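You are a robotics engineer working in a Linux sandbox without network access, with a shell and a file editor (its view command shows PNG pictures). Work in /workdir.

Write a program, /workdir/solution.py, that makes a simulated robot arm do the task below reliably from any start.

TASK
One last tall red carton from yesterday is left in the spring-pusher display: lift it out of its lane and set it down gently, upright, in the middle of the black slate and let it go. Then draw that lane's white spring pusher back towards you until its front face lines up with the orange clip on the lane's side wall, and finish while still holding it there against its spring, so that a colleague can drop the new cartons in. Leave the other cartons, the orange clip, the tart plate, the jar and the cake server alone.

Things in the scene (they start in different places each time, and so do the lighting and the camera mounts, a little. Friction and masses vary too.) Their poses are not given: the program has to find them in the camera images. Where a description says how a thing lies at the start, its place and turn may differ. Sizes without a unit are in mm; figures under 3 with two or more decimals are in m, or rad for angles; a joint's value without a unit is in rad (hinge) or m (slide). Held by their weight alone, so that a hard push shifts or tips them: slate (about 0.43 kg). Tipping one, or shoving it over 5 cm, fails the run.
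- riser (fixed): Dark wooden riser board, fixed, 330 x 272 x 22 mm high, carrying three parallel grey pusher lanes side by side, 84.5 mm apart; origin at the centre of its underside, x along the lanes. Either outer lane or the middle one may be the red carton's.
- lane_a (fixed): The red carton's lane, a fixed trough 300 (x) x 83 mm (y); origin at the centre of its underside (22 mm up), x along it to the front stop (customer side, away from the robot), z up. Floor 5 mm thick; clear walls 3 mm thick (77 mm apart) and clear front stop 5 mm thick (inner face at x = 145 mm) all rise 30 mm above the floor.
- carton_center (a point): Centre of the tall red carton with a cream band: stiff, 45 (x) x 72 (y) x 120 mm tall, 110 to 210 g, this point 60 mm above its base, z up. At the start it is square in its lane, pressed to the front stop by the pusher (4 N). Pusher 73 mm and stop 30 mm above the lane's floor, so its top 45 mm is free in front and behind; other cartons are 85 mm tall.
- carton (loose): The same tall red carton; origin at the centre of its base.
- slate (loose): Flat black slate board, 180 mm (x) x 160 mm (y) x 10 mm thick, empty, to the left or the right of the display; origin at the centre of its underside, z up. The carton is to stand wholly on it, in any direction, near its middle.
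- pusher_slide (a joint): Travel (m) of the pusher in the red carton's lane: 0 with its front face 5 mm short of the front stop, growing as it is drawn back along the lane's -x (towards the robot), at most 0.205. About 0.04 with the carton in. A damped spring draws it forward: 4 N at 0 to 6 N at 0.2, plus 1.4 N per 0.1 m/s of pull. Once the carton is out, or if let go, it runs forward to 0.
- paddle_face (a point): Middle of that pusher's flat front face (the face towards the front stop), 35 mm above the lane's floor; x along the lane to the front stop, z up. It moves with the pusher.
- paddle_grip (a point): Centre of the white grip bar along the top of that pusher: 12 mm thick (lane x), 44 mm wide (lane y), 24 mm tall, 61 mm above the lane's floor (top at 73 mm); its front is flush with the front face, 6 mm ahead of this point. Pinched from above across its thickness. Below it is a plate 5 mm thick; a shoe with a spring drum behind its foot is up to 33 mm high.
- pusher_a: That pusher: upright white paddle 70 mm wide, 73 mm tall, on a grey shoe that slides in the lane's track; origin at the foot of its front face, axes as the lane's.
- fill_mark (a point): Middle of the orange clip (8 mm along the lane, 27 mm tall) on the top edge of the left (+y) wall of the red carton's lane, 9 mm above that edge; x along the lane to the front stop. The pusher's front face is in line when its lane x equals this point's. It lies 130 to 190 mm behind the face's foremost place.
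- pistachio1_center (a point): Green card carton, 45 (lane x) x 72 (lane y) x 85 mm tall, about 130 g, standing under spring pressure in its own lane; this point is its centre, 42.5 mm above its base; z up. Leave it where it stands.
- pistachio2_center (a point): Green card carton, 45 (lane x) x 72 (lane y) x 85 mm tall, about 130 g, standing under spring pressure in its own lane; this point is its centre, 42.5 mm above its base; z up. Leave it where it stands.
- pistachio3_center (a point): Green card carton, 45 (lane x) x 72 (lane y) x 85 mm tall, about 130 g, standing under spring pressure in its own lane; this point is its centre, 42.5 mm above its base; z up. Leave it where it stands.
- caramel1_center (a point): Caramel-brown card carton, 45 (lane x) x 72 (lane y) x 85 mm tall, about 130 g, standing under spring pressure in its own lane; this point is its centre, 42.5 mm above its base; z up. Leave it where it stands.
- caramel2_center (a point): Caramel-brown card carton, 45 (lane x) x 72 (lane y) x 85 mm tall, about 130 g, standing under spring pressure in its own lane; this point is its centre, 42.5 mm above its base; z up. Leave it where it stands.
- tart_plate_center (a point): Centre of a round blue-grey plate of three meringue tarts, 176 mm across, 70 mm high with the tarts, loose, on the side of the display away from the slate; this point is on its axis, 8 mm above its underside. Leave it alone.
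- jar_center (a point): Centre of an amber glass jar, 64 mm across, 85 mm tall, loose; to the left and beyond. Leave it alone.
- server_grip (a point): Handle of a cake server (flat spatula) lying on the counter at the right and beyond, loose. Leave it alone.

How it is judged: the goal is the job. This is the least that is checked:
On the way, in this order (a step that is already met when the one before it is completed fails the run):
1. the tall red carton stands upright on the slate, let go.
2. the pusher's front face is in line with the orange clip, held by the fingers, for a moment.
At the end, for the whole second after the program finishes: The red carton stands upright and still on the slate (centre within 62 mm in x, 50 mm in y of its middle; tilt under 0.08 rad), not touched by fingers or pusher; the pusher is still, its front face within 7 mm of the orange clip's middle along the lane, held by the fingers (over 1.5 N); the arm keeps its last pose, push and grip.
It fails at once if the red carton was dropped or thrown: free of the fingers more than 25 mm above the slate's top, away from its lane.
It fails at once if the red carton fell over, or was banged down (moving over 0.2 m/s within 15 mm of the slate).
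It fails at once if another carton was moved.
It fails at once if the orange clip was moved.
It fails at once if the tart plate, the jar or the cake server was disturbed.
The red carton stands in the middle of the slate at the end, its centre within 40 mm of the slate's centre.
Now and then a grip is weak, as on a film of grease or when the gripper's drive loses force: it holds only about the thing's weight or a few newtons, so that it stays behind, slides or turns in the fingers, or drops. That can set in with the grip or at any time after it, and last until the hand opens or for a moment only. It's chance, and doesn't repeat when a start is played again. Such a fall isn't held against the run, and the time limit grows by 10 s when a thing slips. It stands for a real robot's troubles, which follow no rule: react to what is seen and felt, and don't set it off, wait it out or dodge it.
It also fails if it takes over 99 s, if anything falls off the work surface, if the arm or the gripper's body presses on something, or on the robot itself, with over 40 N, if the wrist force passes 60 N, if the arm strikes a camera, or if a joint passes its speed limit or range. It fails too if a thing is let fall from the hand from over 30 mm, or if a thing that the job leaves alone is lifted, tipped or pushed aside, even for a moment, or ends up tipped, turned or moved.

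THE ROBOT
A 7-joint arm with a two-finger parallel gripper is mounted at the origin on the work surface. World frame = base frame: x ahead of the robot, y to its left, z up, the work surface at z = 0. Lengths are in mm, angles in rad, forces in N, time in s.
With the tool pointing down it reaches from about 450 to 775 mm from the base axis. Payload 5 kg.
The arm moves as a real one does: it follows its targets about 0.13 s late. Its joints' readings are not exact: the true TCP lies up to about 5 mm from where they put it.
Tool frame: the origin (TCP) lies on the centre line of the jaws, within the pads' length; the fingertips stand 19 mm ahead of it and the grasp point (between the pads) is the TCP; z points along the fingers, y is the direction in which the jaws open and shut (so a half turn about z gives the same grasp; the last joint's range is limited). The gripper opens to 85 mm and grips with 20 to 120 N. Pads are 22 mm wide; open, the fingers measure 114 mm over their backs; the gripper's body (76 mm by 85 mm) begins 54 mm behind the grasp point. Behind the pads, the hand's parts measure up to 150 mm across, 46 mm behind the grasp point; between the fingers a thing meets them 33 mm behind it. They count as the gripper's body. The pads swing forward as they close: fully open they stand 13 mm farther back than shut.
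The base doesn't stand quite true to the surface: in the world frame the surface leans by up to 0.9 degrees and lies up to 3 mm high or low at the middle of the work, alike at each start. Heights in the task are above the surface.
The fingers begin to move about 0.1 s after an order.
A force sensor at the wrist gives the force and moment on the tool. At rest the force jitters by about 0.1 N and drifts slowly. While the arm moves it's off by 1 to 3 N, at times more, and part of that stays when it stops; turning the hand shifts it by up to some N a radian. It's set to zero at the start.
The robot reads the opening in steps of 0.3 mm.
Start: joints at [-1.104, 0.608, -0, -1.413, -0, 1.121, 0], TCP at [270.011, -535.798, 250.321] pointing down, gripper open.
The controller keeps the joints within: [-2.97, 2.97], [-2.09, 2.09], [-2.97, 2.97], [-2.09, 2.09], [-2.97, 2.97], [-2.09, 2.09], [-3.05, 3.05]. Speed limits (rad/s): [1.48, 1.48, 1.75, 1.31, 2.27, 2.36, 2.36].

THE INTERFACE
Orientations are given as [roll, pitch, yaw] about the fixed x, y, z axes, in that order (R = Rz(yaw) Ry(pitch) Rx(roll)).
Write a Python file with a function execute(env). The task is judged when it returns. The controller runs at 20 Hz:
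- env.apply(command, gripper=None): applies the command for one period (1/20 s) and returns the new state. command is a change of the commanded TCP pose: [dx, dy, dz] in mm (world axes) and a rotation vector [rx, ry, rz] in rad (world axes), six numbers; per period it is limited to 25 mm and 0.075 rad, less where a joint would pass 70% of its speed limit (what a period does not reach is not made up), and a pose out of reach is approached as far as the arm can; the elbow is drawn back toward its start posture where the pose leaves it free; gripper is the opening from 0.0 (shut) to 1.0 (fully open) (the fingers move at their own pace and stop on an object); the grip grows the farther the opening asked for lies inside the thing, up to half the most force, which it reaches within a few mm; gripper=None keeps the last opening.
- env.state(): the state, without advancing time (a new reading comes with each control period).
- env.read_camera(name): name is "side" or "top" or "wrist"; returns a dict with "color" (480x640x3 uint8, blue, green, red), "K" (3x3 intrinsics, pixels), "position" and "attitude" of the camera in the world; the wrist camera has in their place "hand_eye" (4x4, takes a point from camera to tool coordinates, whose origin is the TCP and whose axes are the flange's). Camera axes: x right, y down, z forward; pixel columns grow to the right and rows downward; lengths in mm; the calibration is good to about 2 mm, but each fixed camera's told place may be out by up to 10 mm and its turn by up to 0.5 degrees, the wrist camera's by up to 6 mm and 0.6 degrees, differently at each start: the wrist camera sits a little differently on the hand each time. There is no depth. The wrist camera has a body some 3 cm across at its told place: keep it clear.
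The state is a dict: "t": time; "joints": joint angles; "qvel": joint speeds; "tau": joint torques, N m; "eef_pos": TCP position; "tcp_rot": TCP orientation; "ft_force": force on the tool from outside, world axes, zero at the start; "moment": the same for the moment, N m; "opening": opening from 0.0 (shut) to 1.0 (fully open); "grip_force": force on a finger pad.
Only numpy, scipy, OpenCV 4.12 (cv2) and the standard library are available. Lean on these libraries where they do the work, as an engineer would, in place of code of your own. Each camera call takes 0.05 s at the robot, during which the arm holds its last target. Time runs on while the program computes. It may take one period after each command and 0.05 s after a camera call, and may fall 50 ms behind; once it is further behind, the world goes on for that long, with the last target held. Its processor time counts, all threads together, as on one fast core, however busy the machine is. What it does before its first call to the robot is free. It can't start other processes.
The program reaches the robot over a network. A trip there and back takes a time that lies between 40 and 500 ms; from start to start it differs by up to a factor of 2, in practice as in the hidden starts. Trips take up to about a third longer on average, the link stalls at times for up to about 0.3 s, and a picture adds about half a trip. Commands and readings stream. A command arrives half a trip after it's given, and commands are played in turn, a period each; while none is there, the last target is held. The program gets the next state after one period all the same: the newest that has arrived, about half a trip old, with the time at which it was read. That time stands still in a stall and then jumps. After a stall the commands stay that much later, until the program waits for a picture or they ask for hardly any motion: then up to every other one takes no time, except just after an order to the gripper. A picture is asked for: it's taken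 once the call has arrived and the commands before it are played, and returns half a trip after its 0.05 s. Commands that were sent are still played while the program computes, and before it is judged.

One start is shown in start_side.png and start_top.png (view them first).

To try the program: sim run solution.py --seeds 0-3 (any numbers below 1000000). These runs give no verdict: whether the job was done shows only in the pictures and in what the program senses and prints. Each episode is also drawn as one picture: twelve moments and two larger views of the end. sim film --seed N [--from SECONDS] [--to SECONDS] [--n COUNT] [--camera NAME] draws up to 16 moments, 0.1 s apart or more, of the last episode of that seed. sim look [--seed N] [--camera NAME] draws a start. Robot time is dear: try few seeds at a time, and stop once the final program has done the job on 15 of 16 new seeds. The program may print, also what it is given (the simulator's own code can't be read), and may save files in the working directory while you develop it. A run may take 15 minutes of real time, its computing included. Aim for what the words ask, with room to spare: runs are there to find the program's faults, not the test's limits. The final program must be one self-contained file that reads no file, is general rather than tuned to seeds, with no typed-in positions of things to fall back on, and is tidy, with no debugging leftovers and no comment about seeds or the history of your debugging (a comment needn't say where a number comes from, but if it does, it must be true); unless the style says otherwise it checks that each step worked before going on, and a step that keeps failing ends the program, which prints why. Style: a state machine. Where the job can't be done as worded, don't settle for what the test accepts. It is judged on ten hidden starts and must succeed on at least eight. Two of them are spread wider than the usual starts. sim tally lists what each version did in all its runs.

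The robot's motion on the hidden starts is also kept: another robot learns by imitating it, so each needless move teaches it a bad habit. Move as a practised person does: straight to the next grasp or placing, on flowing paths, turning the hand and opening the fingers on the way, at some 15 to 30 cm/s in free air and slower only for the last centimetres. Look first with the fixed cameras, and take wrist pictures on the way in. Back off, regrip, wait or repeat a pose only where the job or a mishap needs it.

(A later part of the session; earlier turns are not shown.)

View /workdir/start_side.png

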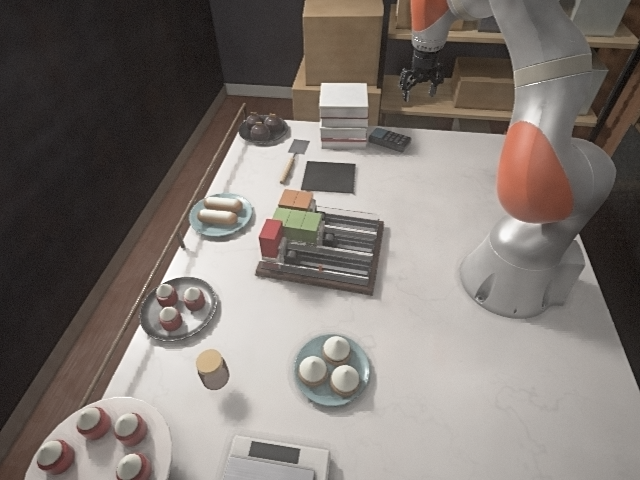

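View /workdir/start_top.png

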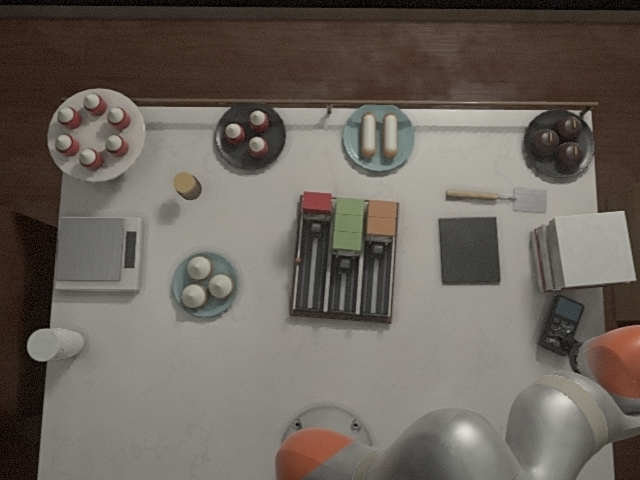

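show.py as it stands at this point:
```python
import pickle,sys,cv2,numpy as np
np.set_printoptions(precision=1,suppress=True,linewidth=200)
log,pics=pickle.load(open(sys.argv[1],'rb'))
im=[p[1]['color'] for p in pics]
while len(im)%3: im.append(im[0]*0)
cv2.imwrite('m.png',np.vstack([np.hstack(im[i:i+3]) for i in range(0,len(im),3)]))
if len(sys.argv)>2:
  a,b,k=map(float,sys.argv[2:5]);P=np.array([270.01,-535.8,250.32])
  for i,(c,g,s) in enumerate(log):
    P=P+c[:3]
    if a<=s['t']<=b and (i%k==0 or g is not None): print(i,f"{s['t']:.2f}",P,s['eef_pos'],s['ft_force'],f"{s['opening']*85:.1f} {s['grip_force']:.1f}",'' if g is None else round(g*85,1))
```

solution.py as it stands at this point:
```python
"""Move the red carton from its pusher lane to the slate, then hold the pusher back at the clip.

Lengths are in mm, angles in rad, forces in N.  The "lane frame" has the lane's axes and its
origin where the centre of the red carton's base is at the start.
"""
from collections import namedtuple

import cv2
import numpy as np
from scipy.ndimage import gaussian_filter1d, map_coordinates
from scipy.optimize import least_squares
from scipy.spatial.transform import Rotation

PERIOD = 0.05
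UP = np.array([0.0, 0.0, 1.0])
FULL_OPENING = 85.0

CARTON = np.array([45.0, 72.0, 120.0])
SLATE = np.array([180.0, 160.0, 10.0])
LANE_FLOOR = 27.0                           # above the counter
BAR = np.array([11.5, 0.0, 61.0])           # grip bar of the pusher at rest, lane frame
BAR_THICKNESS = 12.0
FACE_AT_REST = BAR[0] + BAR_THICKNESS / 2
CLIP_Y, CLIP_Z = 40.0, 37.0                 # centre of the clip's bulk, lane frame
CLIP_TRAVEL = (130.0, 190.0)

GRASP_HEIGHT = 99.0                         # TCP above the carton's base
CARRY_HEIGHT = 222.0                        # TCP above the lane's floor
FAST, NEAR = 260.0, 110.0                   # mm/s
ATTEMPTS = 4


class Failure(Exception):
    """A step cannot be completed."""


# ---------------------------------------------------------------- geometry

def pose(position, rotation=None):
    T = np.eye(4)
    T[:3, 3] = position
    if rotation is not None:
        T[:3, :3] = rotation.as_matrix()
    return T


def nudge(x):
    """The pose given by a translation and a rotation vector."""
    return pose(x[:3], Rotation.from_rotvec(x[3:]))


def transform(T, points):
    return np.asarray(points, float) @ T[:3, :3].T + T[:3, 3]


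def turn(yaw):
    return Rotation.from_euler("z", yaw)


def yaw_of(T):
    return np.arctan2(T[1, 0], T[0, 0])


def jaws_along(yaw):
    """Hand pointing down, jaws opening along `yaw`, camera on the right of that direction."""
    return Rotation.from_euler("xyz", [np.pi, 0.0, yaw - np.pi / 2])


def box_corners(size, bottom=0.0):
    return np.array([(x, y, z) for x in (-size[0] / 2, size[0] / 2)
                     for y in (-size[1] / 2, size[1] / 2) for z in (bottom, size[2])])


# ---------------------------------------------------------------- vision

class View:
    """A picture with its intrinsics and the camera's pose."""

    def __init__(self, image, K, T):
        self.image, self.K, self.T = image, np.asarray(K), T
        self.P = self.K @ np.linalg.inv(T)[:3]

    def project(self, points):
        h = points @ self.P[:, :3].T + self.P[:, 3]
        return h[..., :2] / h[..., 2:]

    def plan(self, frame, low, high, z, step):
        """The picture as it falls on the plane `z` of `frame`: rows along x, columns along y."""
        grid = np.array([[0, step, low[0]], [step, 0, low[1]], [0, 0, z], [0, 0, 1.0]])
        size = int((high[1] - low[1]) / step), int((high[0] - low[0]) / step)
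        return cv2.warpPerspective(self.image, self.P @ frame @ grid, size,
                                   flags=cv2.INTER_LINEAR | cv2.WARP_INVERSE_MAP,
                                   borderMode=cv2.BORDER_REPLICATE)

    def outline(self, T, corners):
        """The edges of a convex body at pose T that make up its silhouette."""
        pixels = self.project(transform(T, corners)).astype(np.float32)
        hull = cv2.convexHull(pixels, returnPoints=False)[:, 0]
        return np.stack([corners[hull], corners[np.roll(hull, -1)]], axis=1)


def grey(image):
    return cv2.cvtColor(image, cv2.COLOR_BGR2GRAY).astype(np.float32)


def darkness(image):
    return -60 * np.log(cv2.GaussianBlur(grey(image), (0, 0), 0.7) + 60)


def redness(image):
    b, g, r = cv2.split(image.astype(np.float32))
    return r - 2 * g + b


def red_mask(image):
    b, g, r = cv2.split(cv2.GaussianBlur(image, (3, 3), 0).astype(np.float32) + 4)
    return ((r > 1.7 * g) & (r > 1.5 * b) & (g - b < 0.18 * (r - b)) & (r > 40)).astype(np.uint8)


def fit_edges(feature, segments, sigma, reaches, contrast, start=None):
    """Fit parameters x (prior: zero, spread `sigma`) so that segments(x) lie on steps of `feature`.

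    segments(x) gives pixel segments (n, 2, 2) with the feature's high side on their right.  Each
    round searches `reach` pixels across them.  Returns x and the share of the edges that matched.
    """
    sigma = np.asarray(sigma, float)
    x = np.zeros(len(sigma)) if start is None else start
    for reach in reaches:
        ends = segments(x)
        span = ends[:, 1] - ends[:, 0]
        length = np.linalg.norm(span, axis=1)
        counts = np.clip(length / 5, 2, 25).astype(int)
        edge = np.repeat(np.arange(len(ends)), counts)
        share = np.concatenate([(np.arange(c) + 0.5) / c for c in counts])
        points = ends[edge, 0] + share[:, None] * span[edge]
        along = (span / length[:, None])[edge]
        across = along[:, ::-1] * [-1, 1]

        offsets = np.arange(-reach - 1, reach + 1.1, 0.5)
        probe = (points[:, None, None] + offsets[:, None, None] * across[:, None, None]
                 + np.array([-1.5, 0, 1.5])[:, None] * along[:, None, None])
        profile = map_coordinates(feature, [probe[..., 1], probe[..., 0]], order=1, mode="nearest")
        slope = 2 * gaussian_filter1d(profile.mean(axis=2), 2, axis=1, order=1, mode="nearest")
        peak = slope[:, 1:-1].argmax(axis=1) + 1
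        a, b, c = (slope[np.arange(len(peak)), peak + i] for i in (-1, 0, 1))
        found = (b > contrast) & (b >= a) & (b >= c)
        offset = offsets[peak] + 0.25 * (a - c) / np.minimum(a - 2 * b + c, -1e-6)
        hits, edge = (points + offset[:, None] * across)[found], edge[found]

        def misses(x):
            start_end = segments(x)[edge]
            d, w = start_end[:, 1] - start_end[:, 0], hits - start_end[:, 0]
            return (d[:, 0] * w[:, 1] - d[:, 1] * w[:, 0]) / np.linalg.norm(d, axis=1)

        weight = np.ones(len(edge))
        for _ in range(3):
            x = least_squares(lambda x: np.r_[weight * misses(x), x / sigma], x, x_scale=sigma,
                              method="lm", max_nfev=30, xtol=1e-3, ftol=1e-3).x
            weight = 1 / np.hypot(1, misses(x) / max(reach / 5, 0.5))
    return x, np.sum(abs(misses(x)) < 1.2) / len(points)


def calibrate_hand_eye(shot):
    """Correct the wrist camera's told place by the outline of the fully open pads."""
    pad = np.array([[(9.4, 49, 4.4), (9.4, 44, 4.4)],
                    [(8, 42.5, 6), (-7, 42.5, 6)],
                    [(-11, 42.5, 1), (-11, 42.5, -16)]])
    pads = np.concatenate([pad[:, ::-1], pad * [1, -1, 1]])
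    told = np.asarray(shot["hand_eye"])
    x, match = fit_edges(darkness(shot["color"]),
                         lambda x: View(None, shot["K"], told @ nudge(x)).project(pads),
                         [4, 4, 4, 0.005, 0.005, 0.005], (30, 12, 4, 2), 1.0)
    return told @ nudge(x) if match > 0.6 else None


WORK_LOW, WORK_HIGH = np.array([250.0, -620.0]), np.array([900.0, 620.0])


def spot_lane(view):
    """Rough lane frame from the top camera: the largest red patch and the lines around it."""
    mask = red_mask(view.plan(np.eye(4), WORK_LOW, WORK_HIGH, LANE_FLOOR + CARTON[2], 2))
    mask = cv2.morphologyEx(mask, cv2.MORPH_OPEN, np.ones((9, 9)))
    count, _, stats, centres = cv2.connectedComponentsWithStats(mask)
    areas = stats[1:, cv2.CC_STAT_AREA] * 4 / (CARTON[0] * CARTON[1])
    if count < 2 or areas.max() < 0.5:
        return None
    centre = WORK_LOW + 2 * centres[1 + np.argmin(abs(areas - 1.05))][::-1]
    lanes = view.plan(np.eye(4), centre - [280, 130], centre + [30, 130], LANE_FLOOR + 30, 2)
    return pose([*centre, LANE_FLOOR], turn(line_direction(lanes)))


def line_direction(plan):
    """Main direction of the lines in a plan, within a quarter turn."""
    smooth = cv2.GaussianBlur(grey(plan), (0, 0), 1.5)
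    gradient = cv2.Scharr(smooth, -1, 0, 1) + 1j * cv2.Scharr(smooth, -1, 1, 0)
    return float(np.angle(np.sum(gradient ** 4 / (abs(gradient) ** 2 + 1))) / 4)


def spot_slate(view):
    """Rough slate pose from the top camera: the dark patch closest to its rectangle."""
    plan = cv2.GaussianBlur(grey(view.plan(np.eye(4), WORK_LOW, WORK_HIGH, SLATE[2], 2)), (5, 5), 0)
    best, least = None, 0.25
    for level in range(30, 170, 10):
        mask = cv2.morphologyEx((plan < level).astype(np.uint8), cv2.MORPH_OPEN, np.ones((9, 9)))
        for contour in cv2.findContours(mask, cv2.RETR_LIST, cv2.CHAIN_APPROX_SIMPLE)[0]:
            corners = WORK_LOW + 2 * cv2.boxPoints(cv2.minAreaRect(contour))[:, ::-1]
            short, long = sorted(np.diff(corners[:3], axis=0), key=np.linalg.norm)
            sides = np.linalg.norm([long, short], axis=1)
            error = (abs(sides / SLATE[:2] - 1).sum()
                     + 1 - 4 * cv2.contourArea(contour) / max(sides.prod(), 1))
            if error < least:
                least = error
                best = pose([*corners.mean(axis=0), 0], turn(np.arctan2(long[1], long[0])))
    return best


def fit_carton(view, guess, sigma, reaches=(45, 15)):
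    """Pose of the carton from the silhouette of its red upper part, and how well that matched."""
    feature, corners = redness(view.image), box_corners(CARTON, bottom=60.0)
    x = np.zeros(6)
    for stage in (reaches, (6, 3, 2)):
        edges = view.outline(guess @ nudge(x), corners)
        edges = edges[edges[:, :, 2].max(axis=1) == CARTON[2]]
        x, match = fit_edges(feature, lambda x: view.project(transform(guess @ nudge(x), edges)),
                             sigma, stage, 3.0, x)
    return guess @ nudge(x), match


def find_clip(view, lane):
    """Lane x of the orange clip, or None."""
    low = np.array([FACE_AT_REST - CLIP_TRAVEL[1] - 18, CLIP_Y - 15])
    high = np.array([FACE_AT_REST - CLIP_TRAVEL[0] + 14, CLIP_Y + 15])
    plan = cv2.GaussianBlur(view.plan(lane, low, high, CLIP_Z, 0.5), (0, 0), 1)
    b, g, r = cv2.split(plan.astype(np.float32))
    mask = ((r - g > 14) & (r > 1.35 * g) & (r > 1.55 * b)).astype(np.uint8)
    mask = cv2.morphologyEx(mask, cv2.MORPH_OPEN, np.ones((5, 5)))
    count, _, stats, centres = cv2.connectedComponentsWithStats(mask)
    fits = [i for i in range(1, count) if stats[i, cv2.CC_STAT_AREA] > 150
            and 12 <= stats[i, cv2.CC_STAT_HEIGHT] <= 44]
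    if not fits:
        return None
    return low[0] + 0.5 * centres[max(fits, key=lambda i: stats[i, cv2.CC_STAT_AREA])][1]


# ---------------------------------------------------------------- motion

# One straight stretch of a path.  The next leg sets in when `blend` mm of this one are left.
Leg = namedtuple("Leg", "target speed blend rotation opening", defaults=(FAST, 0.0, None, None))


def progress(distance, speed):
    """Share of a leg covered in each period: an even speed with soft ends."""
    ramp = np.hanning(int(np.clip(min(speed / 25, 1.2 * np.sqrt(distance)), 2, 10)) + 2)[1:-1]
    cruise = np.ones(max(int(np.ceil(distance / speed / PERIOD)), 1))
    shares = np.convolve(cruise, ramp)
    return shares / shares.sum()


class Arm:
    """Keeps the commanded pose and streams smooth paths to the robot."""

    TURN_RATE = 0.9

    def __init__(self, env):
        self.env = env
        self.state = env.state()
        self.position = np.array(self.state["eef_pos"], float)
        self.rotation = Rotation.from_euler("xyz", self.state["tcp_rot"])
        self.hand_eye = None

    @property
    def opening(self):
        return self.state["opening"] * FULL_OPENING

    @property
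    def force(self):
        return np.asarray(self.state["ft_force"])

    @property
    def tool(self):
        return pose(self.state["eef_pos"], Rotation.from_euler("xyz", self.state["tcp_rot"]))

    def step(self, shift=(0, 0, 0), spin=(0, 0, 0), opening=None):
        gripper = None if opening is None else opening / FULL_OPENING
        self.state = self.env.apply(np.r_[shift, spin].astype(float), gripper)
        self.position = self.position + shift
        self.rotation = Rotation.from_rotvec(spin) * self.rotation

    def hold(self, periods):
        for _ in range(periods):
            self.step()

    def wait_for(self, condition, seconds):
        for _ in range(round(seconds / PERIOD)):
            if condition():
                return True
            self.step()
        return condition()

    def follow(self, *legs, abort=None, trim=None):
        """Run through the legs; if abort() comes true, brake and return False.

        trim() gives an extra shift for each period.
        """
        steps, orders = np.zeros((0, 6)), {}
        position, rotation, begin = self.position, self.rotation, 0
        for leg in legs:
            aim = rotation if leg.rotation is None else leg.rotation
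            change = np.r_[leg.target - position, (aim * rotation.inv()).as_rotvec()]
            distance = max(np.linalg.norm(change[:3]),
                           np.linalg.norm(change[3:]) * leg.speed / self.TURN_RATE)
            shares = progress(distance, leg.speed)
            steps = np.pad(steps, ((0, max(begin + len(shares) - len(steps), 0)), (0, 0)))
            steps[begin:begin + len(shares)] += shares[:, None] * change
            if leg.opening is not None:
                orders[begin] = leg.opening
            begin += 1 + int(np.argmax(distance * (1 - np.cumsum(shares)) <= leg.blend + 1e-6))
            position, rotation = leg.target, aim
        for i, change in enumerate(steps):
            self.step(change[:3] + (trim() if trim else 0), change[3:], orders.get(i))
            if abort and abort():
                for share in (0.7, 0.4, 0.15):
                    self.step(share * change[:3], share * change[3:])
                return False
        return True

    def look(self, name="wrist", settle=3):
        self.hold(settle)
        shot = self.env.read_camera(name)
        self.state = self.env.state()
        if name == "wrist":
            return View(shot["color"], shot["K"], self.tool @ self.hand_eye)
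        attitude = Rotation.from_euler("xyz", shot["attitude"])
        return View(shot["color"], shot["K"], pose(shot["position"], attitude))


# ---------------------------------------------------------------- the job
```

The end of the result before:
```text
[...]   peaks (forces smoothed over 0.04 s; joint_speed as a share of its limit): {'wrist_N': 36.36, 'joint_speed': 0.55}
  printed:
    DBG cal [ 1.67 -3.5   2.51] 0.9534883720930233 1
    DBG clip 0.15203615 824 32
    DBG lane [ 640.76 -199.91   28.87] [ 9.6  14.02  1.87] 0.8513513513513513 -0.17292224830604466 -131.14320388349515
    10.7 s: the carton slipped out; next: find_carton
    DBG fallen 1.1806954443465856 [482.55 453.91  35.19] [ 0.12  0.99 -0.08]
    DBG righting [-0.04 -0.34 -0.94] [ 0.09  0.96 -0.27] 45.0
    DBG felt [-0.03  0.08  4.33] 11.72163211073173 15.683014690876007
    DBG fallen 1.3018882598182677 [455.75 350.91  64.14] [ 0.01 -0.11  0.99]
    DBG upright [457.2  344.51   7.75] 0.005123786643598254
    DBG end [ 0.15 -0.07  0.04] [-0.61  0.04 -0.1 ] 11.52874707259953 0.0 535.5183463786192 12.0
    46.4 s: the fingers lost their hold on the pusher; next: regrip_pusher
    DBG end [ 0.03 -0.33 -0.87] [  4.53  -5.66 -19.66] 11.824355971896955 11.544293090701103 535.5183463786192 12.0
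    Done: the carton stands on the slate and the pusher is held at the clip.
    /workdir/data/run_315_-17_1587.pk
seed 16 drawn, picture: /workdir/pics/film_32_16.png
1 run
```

```bash
cd /workdir; python3 show.py data/run_341_4_1592.pk 6.0 7.8 3; python3 show.py data/run_341_4_1592.pk 10 11.9 3;  python3 show.py data/run_341_4_1592.pk 28 41 5; python3 - <<'E'
exec(open('dev.py').read())
import pickle
log,pics=pickle.load(open('data/run_317_9_1591.pk','rb'));c=pics[0][1]
v=View(c['color'],c['K'],pose(c['position'],Rotation.from_euler('xyz',c['attitude'])));print(spot_lane(v),spot_slate(v))
cv2.imwrite('m2.png',cv2.resize(v.image,None,fx=2,fy=2))
E
```

View /workdir/m2.png

View /workdir/pics/film_30_13.png

```text
90 6.05 [652.   69.7 126.5] [652.   69.7 146. ] [0.9 0.1 0.9] 72.1 0.0 
93 6.20 [652.   69.7 126.5] [652.   69.7 132.5] [ 0.5  1.1 -0.3] 72.1 0.0 
96 6.34 [652.   69.7 126.5] [651.9  69.7 127.3] [ 0.8  0.6 -0.3] 68.6 0.0 
99 6.48 [652.   69.7 126.5] [652.   69.7 126.6] [0.7 0.5 0.5] 47.9 0.0 
102 6.64 [652.   69.7 128.3] [652.2  69.8 126.8] [-0.1  0.6  6.1] 44.0 61.5 
105 6.75 [652.   69.7 144.4] [652.3  69.8 126.8] [0.8 0.7 4.3] 44.0 61.8 
108 6.94 [652.   69.7 170.5] [652.2  69.8 126.6] [2.3 0.8 0.2] 44.6 9.4 
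111 7.08 [652.   69.7 196.8] [652.2  69.8 127.9] [ 3.2  0.7 -2. ] 44.6 9.4 
114 7.22 [652.   69.7 223.2] [652.1  69.8 136.8] [ 2.1  1.1 -2.1] 44.6 8.3 
117 7.37 [651.7  68.8 244.5] [652.1  69.7 157.4] [ 0.1  0.  -0.3] 44.6 5.3 
120 7.54 [648.4  60.3 250.2] [652.2  69.7 187.6] [0.5 0.3 0.9] 39.0 0.0 
123 7.67 [647.5  58.2 251. ] [652.2  69.7 211. ] [0.3 0.8 0.5] 39.0 0.0 85.0
157 10.00 [650.7  69.6 126.8] [650.8  70.1 159.6] [0.2 0.6 0.2] 72.1 0.0 39.0
159 10.12 [650.7  69.6 126.8] [650.8  69.9 147.9] [0.3 0.4 0.6] 72.1 0.0 
162 10.27 [650.7  69.6 126.8] [650.7  69.7 133.7] [ 0.4  0.6 -0.5] 72.1 0.0 
165 10.38 [650.7  69.6 126.8] [650.6  69.6 128.3] [ 0.2  0.2 -0.3] 72.1 0.0 
168 10.47 [650.7  69.6 126.8] [650.6  69.6 127.1] [0.3 0.2 0.3] 60.3 0.0 
171 10.70 [650.7  69.6 127.1] [651.2  69.7 127.3] [4.3 0.9 6.9] 44.0 60.2 
174 10.81 [650.7  69.6 137.3] [651.3  69.7 127.2] [4.6 0.9 4.1] 44.0 61.6 
177 10.99 [650.7  69.6 161.9] [651.2  69.7 127.1] [5.4 0.8 0.4] 44.6 16.1 
180 11.11 [650.7  69.6 188.2] [651.1  69.6 127.8] [ 4.6  1.1 -1.1] 44.6 16.0 
183 11.28 [650.7  69.6 214.5] [650.9  69.6 134.4] [ 5.2  1.8 -2.2] 44.6 14.9 
186 11.45 [650.6  69.4 239. ] [651.   69.6 157.7] [ 4.   1.3 -0.8] 44.3 10.2 
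189 11.61 [649.   65.  250.1] [650.8  69.6 184.9] [ 0.6  0.3 -0.7] 39.0 0.0 
192 11.76 [648.5  63.9 251.9] [650.9  69.6 211.1] [ 0.5  1.1 -0.7] 39.0 0.0 85.0
475 28.23 [ 650.8 -244.6  277. ] [ 653.5 -248.   285.4] [ 0.7 -0.9 -0.1] 85.1 0.0 
480 28.48 [ 649.5 -242.9  272.9] [ 652.2 -246.4  281.4] [0.8 0.4 0.2] 85.1 0.0 
485 28.70 [ 648.5 -241.7  269.7] [ 651.1 -244.8  277.7] [ 1.6 -1.2  0.1] 85.1 0.0 
490 28.88 [ 648.5 -241.6  269.5] [ 650.1 -243.6  274.6] [ 0.7 -0.2  0.1] 85.1 0.0 
495 29.23 [ 648.5 -241.6  269.5] [ 648.6 -241.7  270. ] [ 1.4  0.3 -0.1] 85.1 0.0 
500 29.47 [ 650.5 -240.8  251.5] [ 648.5 -241.6  269.6] [ 1.3 -0.  -0.4] 85.1 0.0 
505 29.73 [ 655.6 -238.9  207.4] [ 648.5 -241.6  269.4] [ 1.4 -0.3  0. ] 85.1 0.0 
510 29.98 [ 660.7 -236.9  163. ] [ 650.5 -240.9  253. ] [ 0.5 -0.2  2.3] 85.1 0.0 
515 30.19 [ 665.9 -235.   118.5] [ 654.7 -239.3  216.6] [ 1.3 -0.   1.2] 85.1 0.0 
520 30.46 [ 670.  -233.4   78.3] [ 660.1 -237.2  169.3] [ 1.2 -0.8 -0.3] 85.1 0.0 
525 30.71 [ 666.6 -234.7   64.4] [ 665.2 -235.3  124.9] [ 1.3 -0.8  0.6] 85.1 0.0 
530 30.95 [ 662.5 -236.2   55.6] [ 669.4 -233.7   84.9] [ 1.3 -0.1 -0.6] 85.1 0.0 
535 31.23 [ 658.5 -237.8   46.8] [ 666.8 -234.6   65.2] [ 1.4 -0.5 -0.3] 85.1 0.0 
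540 31.48 [ 654.5 -239.3   37.9] [ 662.9 -236.1   56.3] [ 1.2 -0.1  0.3] 85.1 0.0 
545 31.71 [ 650.5 -240.8   29.1] [ 659.1 -237.5   48. ] [ 1.2 -0.4  0.1] 85.1 0.0 
549 31.88 [ 648.5 -241.6   24.7] [ 656.3 -238.6   41.8] [ 0.7 -0.7  0.4] 85.1 0.0 66.0
550 31.92 [ 648.5 -241.6   24.7] [ 655.7 -238.8   40.7] [0.7 0.2 0.3] 85.1 0.0 
555 32.20 [ 648.5 -241.6   24.7] [ 651.2 -240.6   30.6] [ 1.6 -0.4  0.3] 85.1 0.0 
560 32.48 [ 648.5 -241.6   24.7] [ 648.6 -241.5   25. ] [ 4.8 11.4 36.7] 73.0 58.5 
565 32.70 [ 648.5 -241.6   42.5] [ 648.8 -241.4   25.5] [ 1.3  5.8 17.9] 72.4 63.3 
570 32.95 [ 648.5 -241.6   85.9] [ 648.8 -241.4   25.6] [ 1.4  5.6 16.7] 72.4 63.2 
575 33.21 [ 648.5 -241.6  129.6] [ 648.3 -241.5   38.6] [ 1.3 -0.  -3.2] 72.1 68.0 
580 33.44 [ 648.5 -241.6  173.3] [ 648.6 -241.6   76.7] [ 0.3 -0.7 -2.1] 72.1 68.0 
585 33.72 [ 648.5 -241.6  217.1] [ 648.6 -241.6  124.7] [ 1.6  0.3 -2.7] 72.1 68.0 
590 33.94 [ 648.4 -241.6  259.1] [ 648.6 -241.6  164.1] [ 1.4 -0.2 -1.7] 72.1 68.0 
595 34.22 [ 642.1 -246.4  269.5] [ 648.6 -241.6  212.2] [ 1.6 -0.8 -2.7] 72.1 68.0 
600 34.47 [ 631.4 -254.5  269.5] [ 648.5 -241.7  254. ] [ 1.4 -0.1 -0.8] 72.1 68.0 
605 34.70 [ 620.8 -262.5  269.5] [ 643.8 -245.4  268.5] [ 1.1  0.7 -1.7] 72.1 68.0 
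610 34.98 [ 610.1 -270.6  269.5] [ 632.  -254.4  269.5] [ 1.1 -0.3 -1.5] 72.1 68.0 
615 35.23 [ 599.5 -278.7  269.5] [ 621.6 -262.1  269.4] [ 1.   0.1 -1.4] 72.1 68.1 
620 35.48 [ 588.8 -286.7  269.5] [ 610.6 -270.4  269.4] [ 1.2 -0.3 -1.3] 72.1 68.1 
625 35.73 [ 578.2 -294.8  269.5] [ 599.9 -278.4  269.4] [ 1.  -0.5 -1.5] 72.1 68.1 
630 35.98 [ 567.5 -302.9  269.5] [ 589.6 -286.1  269.4] [ 1.1 -1.4 -3.1] 72.1 68.1 
635 36.20 [ 556.9 -310.9  269.5] [ 580.  -293.4  269.4] [ 1.3 -0.7 -2.2] 72.1 68.1 
640 36.48 [ 546.2 -319.   269.5] [ 568.3 -302.2  269.4] [ 0.9 -0.2 -2.2] 72.1 68.1 
645 36.73 [ 535.6 -327.   269.5] [ 558.6 -309.6  269.4] [ 0.1 -0.1 -2.1] 72.1 68.1 
650 36.97 [ 524.9 -335.1  269.5] [ 548.7 -317.   269.4] [ 0.5 -0.1 -1.9] 72.1 68.1 
655 37.13 [ 514.3 -343.2  269.5] [ 541.6 -322.3  269.3] [ 0.7 -0.6 -2.7] 72.1 68.1 
660 37.48 [ 503.6 -351.2  269.5] [ 526.7 -333.6  269.3] [ 0.5 -1.1 -2.6] 72.1 68.1 
665 37.73 [ 493.  -359.3  269.5] [ 516.5 -341.4  269.3] [ 0.9 -0.4 -3.3] 72.1 68.1 
670 37.98 [ 482.4 -367.3  267.8] [ 505.5 -349.7  269.3] [ 0.7 -0.1 -2.6] 72.1 68.1 
675 38.23 [ 478.1 -370.6  233.7] [ 495.2 -357.5  269.3] [ 0.7 -0.7 -2.7] 72.1 68.1 
680 38.41 [ 478.1 -370.6  188.8] [ 487.4 -363.5  269.2] [ 0.6 -1.3 -2.1] 72.1 68.2 
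685 38.64 [ 478.1 -370.6  145.7] [ 479.5 -369.8  254.7] [ 0.1 -0.8 -1.7] 72.1 68.2 
690 38.93 [ 478.1 -370.6  135. ] [ 478.1 -370.8  205.6] [ 1.7 -0.9 -2.3] 72.1 68.2 
695 39.21 [ 478.1 -370.6  135. ] [ 478.1 -370.7  157. ] [-0.8 -0.9 -3.4] 72.1 68.2 
700 39.37 [ 478.1 -370.6  135. ] [ 478.  -370.5  139.1] [ 0.5  0.1 -4.7] 72.1 68.2 
704 39.64 [ 478.1 -370.6  128.4] [ 478.  -370.6  134.9] [ 0.4 -0.6 -2.4] 72.1 68.2 71.6
705 39.69 [ 478.1 -370.6  125.1] [ 478.  -370.6  134.9] [ 0.4 -0.9 -2.3] 72.1 68.2 
710 39.98 [ 478.1 -370.6  115.9] [ 478.  -370.6  134.9] [ 0.4 -0.7 -2.6] 72.1 68.2 
715 40.16 [ 478.1 -370.6  113.4] [ 478.1 -370.7  132.1] [ 1.  -0.7 -1.5] 72.1 68.2 
None [[-9.99822049e-01 -1.88645123e-02  0.00000000e+00  4.58299988e+02]
 [ 1.88645123e-02 -9.99822049e-01  0.00000000e+00 -4.09100004e+02]
 [ 0.00000000e+00  0.00000000e+00  1.00000000e+00  0.00000000e+00]
 [ 0.00000000e+00  0.00000000e+00  0.00000000e+00  1.00000000e+00]]
```

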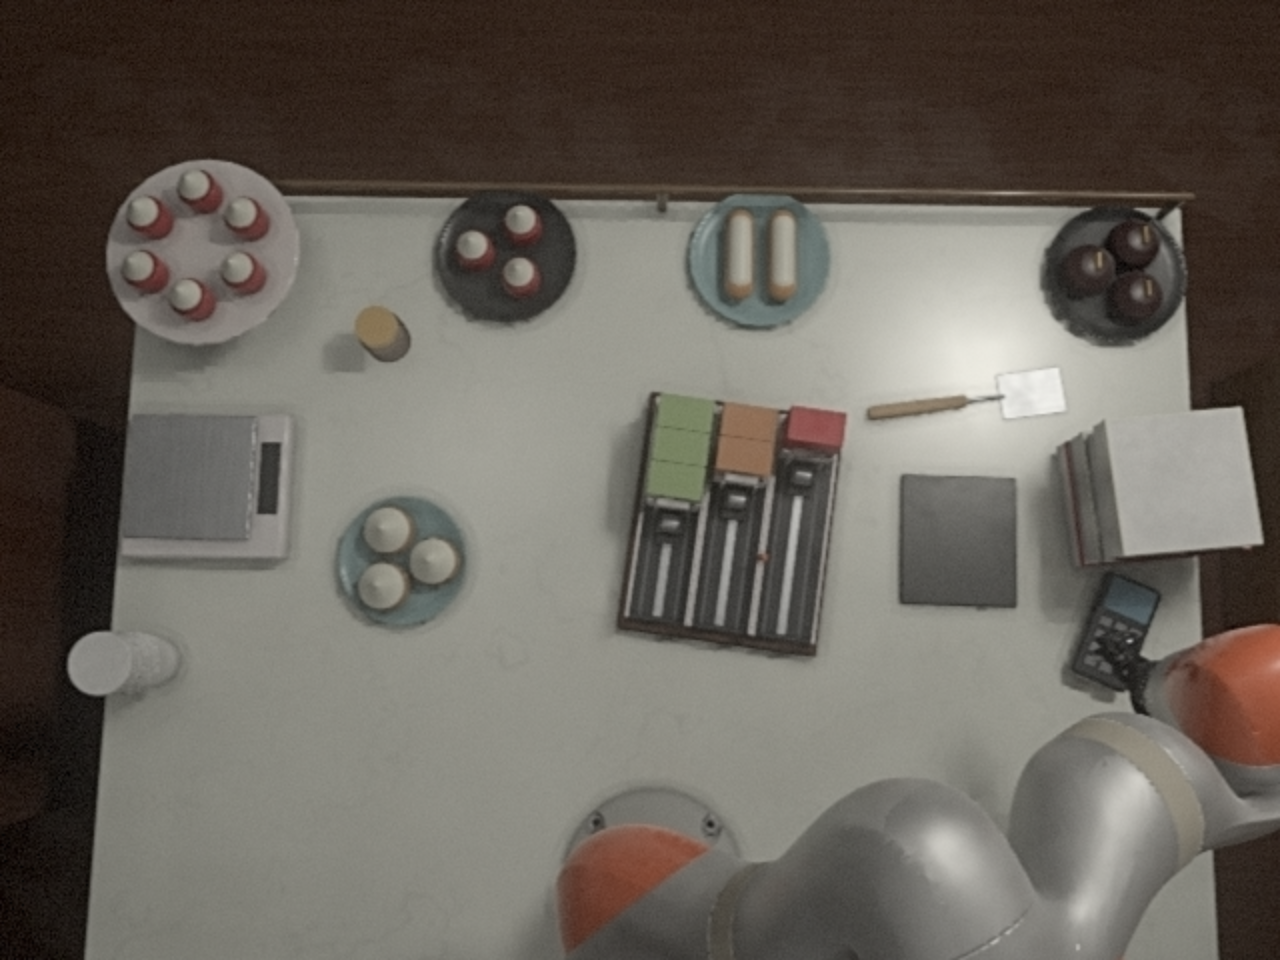

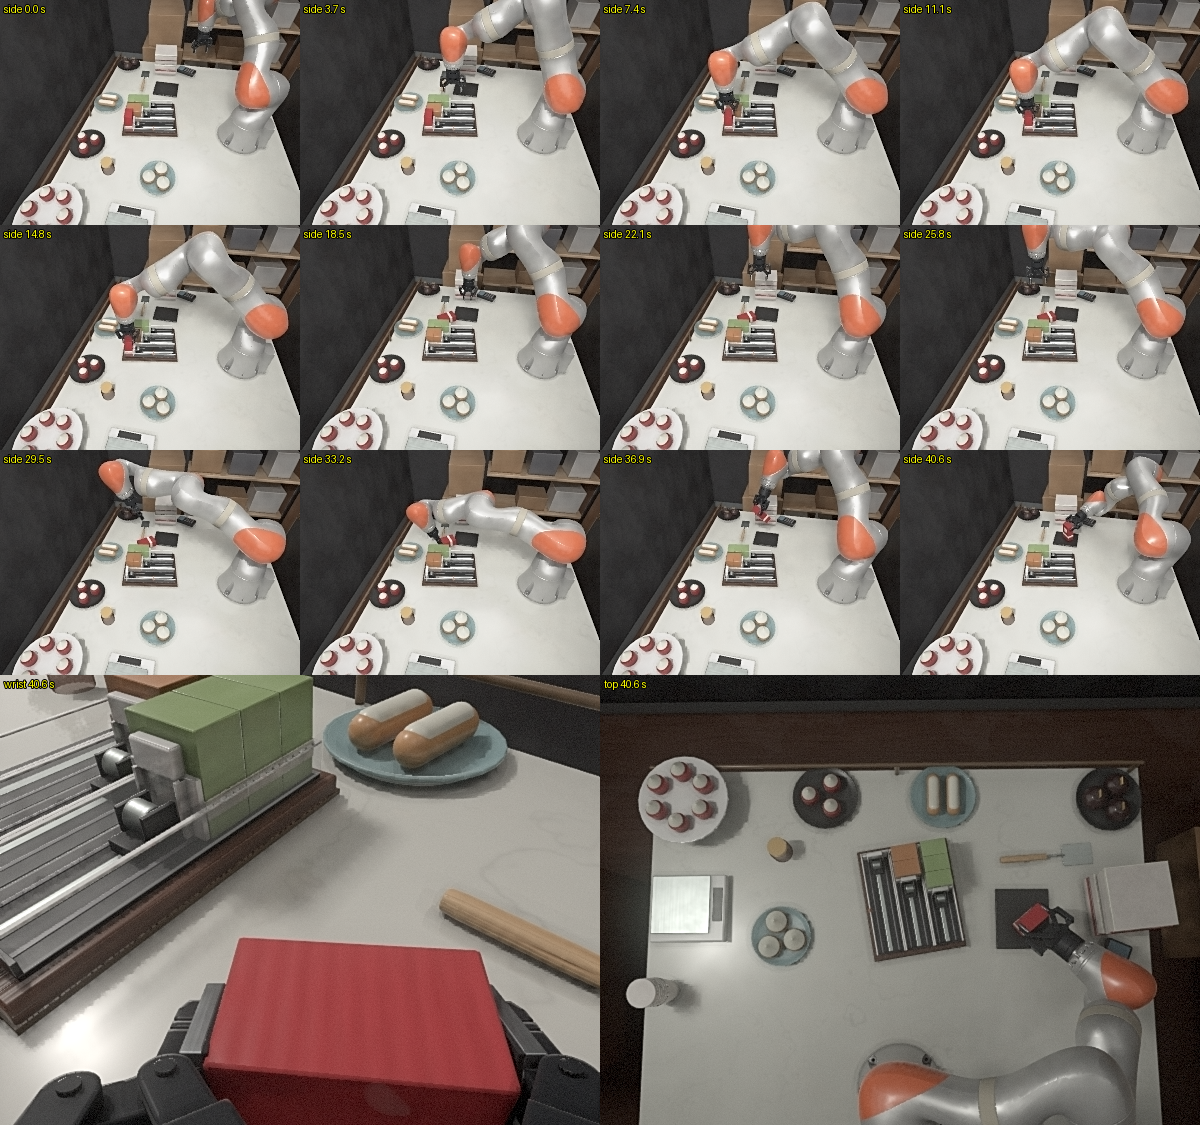

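```bash
cd /workdir; python3 - <<'E'
s=open('dev.py').read()
def rep(a,b):
    global s
    assert s.count(a)==1,a
    s=s.replace(a,b)
rep("mask = (r > 1.7 * g) & (r > 1.5 * b) & (g - b < 0.18 * (r - b)) & (r > 40)","mask = (r > 1.2 * g) & (r - g > 22) & (abs(g - b + 0.1 * (r - g)) < 0.3 * (r - g))")
rep("ATTEMPTS = 4","ATTEMPTS = 5")
rep("FULL_OPENING = 85.0\n","FULL_OPENING = 85.0\nPAD_STIFFNESS = 60.0                        # grip force per mm of opening\n")
rep('''        arm, point, hanging = self.arm, touch[:3, 3], self.arm.force[2]
''','''        arm, point, hanging = self.arm, touch[:3, 3], self.arm.force[2]
        width = arm.opening + arm.state["grip_force"] / PAD_STIFFNESS
''')
rep("def lower(self, touch, width, doubt)","def lower(self, touch, doubt)")
rep("self.lower(touch, CARTON[0], doubt=4)","self.lower(touch, doubt=4)")
rep("self.lower(pose(4 * UP) @ place, width, doubt=10)","self.lower(pose(9 * UP) @ place, doubt=15)")
rep("place[:3, 3] + 25 * UP","place[:3, 3] + 35 * UP")
rep("            return self.stand_carton_up\n","            return self.retry(self.stand_carton_up, \"the carton is not upright\")\n")
a=s.index('    def plan_righting');b=s.index('    def raised')
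s=s[:a]+'''    def plan_righting(self):
        """Tool poses (pick, place) that bring the fallen carton to the slate, and the width gripped.

        The hand leans towards the carton's top to pick it up, and the other way to stand it up.
        Failing that, the carton is laid on the slate side-on to the robot, for another go.
        """
        carton, start = self.carton, self.arm.tool
        across = int(abs(carton[2, 1]) < abs(carton[2, 0]))     # the more level of its x and y
        upper = np.eye(3)[1 - across] * np.sign(carton[2, 1 - across])
        depth = CARTON[1 - across]
        middle = transform(self.slate, SLATE[2] * UP)

        def grip(height, slant, side):
            fingers, jaws = -np.cos(slant) * UP - np.sin(slant) * upper, side * np.eye(3)[across]
            return pose(height * UP + (depth / 2 - 12) * upper,
                        Rotation.from_matrix(np.c_[np.cross(jaws, fingers), jaws, fingers]))

        options = []
        for side in (1, -1):
            for slant, yaw in product((0.85, 1.0, 1.15, 1.3), np.arange(16) * np.pi / 8):
                held = grip(CARTON[2] - 22, slant, side)
                place = pose(middle, turn(yaw)) @ held
                camera_below = place[2, 0] < 0
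                options.append((slant * (4 + 2 * camera_below), carton @ held, place))
            for yaw in np.arctan2(middle[1], middle[0]) + np.array([0, np.pi]):
                options.append((100, carton @ grip(CARTON[2] / 2, np.pi / 2, side),
                                pose(middle + (depth - 12) * UP, jaws_along(yaw))))

        def effort(option):
            cost, pick, place = option
            return cost + sum((rotation_of(pick) * rotation_of(T).inv()).magnitude() for T in (start, place))

        for _, pick, place in sorted(options, key=effort):
            route = start, self.raised(pick), pick, self.raised(pick), self.raised(place), place
            if pick[2, 2] < -0.6 and all(map(within_reach, route, route[1:])):
                return pick, place, CARTON[across]
        raise Failure("the carton lies so that the arm cannot stand it up")

'''+s[b:]
open('dev.py','w').write(s)
E
mkdir -p looks; for s in $(seq 100 169); do f=$(sim look --seed $s --camera top | sed 's/picture: //'); mv $f looks/$s.png; done; ls looks | wc -l
cat > t7.py <<'E'
exec(open('dev.py').read())
import pickle,glob
np.set_printoptions(precision=0,suppress=True)
log,pics=pickle.load(open('data/run_317_9_1591.pk','rb'));c=pics[0][1]
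T=pose([320,5,1582],Rotation.from_euler('xyz',[-3.0,0,-1.571]));o=[]
for f in ['']+sorted(glob.glob('looks/*')):
    im=cv2.imread(f) if f else c['color'];v=View(im,c['K'],T);l,s=spot_lane(v),spot_slate(v)
    m=red_mask(v.plan(np.eye(4),WORK_LOW,WORK_HIGH,123,2),9);st=cv2.connectedComponentsWithStats(m)[2][1:,4]*4
    im=im.copy()
    if l is None or s is None: print(f,'FAIL',l is None,s is None)
    else:
        p=v.project(transform(l,[0,0,120])).astype(int);b,g,r=im[p[1]-2:p[1]+3,p[0]-2:p[0]+3].mean((0,1))
        print(f[6:9],l[:2,3],round(np.degrees(yaw_of(l))),s[:2,3],np.sort(st)[::-1][:2],round(r/g,2),int(r-g),end=' | ')
        cv2.line(im,tuple(p),tuple(v.project(transform(l,[-270,0,30])).astype(int)),(0,255,255),2)
        cv2.polylines(im,[v.project(transform(s,box_corners(SLATE)[[1,3,7,5]])).astype(np.int32)],True,(0,255,0),2)
    o.append(cv2.resize(im[130:370,130:550],None,fx=.57,fy=.57,interpolation=cv2.INTER_AREA))
o.append(o[0]*0)
cv2.imwrite('m.png',np.vstack([np.hstack(o[i:i+8]) for i in range(0,72,8)]))
E
python3 t7.py
```

View /workdir/m.png

```text
70
 [ 598. -205.] -8 [ 460. -415.] [3712  396] 1.77 61 | 100 [677.  74.] 3 [371. 308.] [4352  608] 2.04 77 | 101 [629.  24.] 7 [526. 227.] [4988  956] 2.5 87 | 102 [606. 163.] 0 [465. 324.] [4060  656] 2.22 73 | 103 [646. -44.] -7 [ 376. -249.] [4724  712] 2.49 93 | 104 [663. 198.] 5 [ 494. -376.] [4964  928] 2.32 82 | 105 [570. 174.] -7 [ 560. -429.] [3880] 2.08 69 | 106 [ 648. -162.] -6 [478. 346.] [4580  516] 2.49 76 | 107 [640.  31.] -9 [486. 274.] [4640  644] 2.51 85 | 108 [ 613. -107.] -10 [ 414. -441.] [4500  468] 2.33 72 | 109 [602. 133.] -7 [ 363. -261.] [4708  788] 2.51 87 | 110 [641.  26.] 8 [494. 267.] [4316  804] 2.4 76 | 111 [543.  63.] -7 [ 527. -366.] [4268  360] 2.65 84 | 112 [559. -40.] 0 [ 460. -258.] [4204  604] 2.54 74 | 113 [644. -41.] 10 [561. 333.] [4368  928] 2.22 74 | 114 [ 666. -146.] 2 [610. 239.] [4484  200] 2.6 69 | 115 [647. 116.] -6 [ 527. -263.] [4280] 2.22 71 | 116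 [ 580. -100.] 3 [392. 232.] [3868  740] 1.88 62 | 117 [ 654. -134.] -4 [416. 284.] [4644  740] 2.21 88 | 118 [ 637. -173.] -7 [ 467. -379.] [4700  512] 2.69 73 | 119 [636. -96.] -10 [503. 292.] [4380  708] 2.57 71 | 120 [637. 199.] 1 [486. 397.] [4720  916] 2.57 92 | 121 [558. 138.] 6 [337. 277.] [3720] 1.95 64 | 122 [ 639. -128.] 2 [ 507. -344.] [3904  428] 1.95 62 | 123 [629. -23.] 6 [ 475. -364.] [4164  324] 2.29 82 | 124 [553.  39.] 9 [ 536. -353.] [4220  736] 2.49 76 | 125 [ 594. -116.] 7 [636. 292.] [3768  240] 2.01 57 | 126 [717. -24.] -7 [425. 280.] [4316  520] 2.43 76 | 127 [610.  65.] 1 [ 497. -254.] [4052  120] 2.16 69 | 128 [691.  21.] 2 [516. 335.] [4616  916] 2.66 71 | 129 [583. 161.] 7 [427. 374.] [4344  884] 2.71 76 | 130 [648.  31.] -2 [ 475. -350.] [4272  460] 2.42 79 | 131 [677. 104.] 9 [ 408. -330.] [4252  920] 2.89 67 | 132 [598.  21.] 4 [551. 380.] [4560  404] 2.39 84 | 133 [661.  -4.] -5 [494. 206.] [4384  772] 2.05 70 | 134 [648. -56.] 7 [ 324. -356.] [3788] 1.81 65 | 135 [637. -27.] -6 [ 471. -367.] [4796  392] 2.36 77 | 136 [617. 187.] 1 [ 489. -302.] [4636  836] 2.27 85 | 137 [679.   7.] 1 [ 572. -313.] [4196  424] 2.24 75 | 138 [640. -37.] 3 [385. 384.] [3944] 1.97 61 | 139 [624. -47.] -10 [ 412. -374.] [3948] 2.12 71 | 140 [591. 203.] 1 [ 575. -275.] [4316] 2.06 71 | 141 [565. -62.] 2 [ 370. -354.] [4592  324] 2.58 78 | 142 [594.  86.] 9 [ 623. -335.] [4376  324] 2.17 72 | 143 [640.  23.] 9 [599. 344.] [4284  492] 2.11 63 | 144 [676.  24.] -7 [ 394. -280.] [4264] 2.17 83 | 145 [515. 182.] 4 [ 427. -286.] [4448  896] 2.35 89 | 146 [661.  69.] -7 [408. 405.] [4028] 2.03 70 | 147 [542. 146.] -4 [554. 362.] [4124  868] 2.48 75 | 148 [625.  59.] 10 [ 518. -430.] [4376  596] 2.35 77 | 149 [688. 106.] -7 [556. 291.] [4456  408] 2.4 77 | 150 [599.  -9.] 4 [ 556. -434.] [4872  972] 2.54 96 | 151 [634.  60.] -2 [552. 297.] [3936] 1.89 63 | 152 [571. 199.] 7 [ 592. -232.] [4184  548] 2.49 83 | 153 [590. 123.] 7 [461. 303.] [4628  440] 2.09 77 | 154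 [592.  11.] -9 [484. 393.] [4460  932] 2.41 87 | 155 [607. 121.] 4 [400. 396.] [4556  492] 2.22 73 | 156 [662.  -5.] 7 [ 393. -410.] [4332  756] 2.51 74 | 157 [634.  27.] 8 [351. 408.] [4616  360] 2.59 82 | 158 [631. 139.] 10 [ 518. -345.] [4216  200] 1.98 68 | 159 [524. -84.] -2 [ 549. -414.] [4160  684] 2.4 79 | 160 [625. -19.] -4 [ 539. -359.] [3628  576] 2.06 65 | 161 [653. -35.] -5 [ 452. -234.] [4220  612] 2.33 76 | 162 [606. 200.] 0 [494. 378.] [4584] 2.4 84 | 163 [660.   9.] 1 [468. 228.] [4032  404] 2.35 75 | 164 [633.  53.] 9 [432. 281.] [4496  672] 2.33 78 | 165 [664. -13.] -9 [572. 392.] [4416  468] 2.11 64 | 166 [650. 104.] 2 [492. 394.] [4404  392] 2.32 72 | 167 [590.   4.] -2 [ 590. -353.] [4436  848] 2.49 88 | 168 [569. -74.] -4 [580. 382.] [4512  992] 2.75 78 | 169 [ 625. -125.] -6 [481. 281.] [4344  800] 2.28 83 |
```

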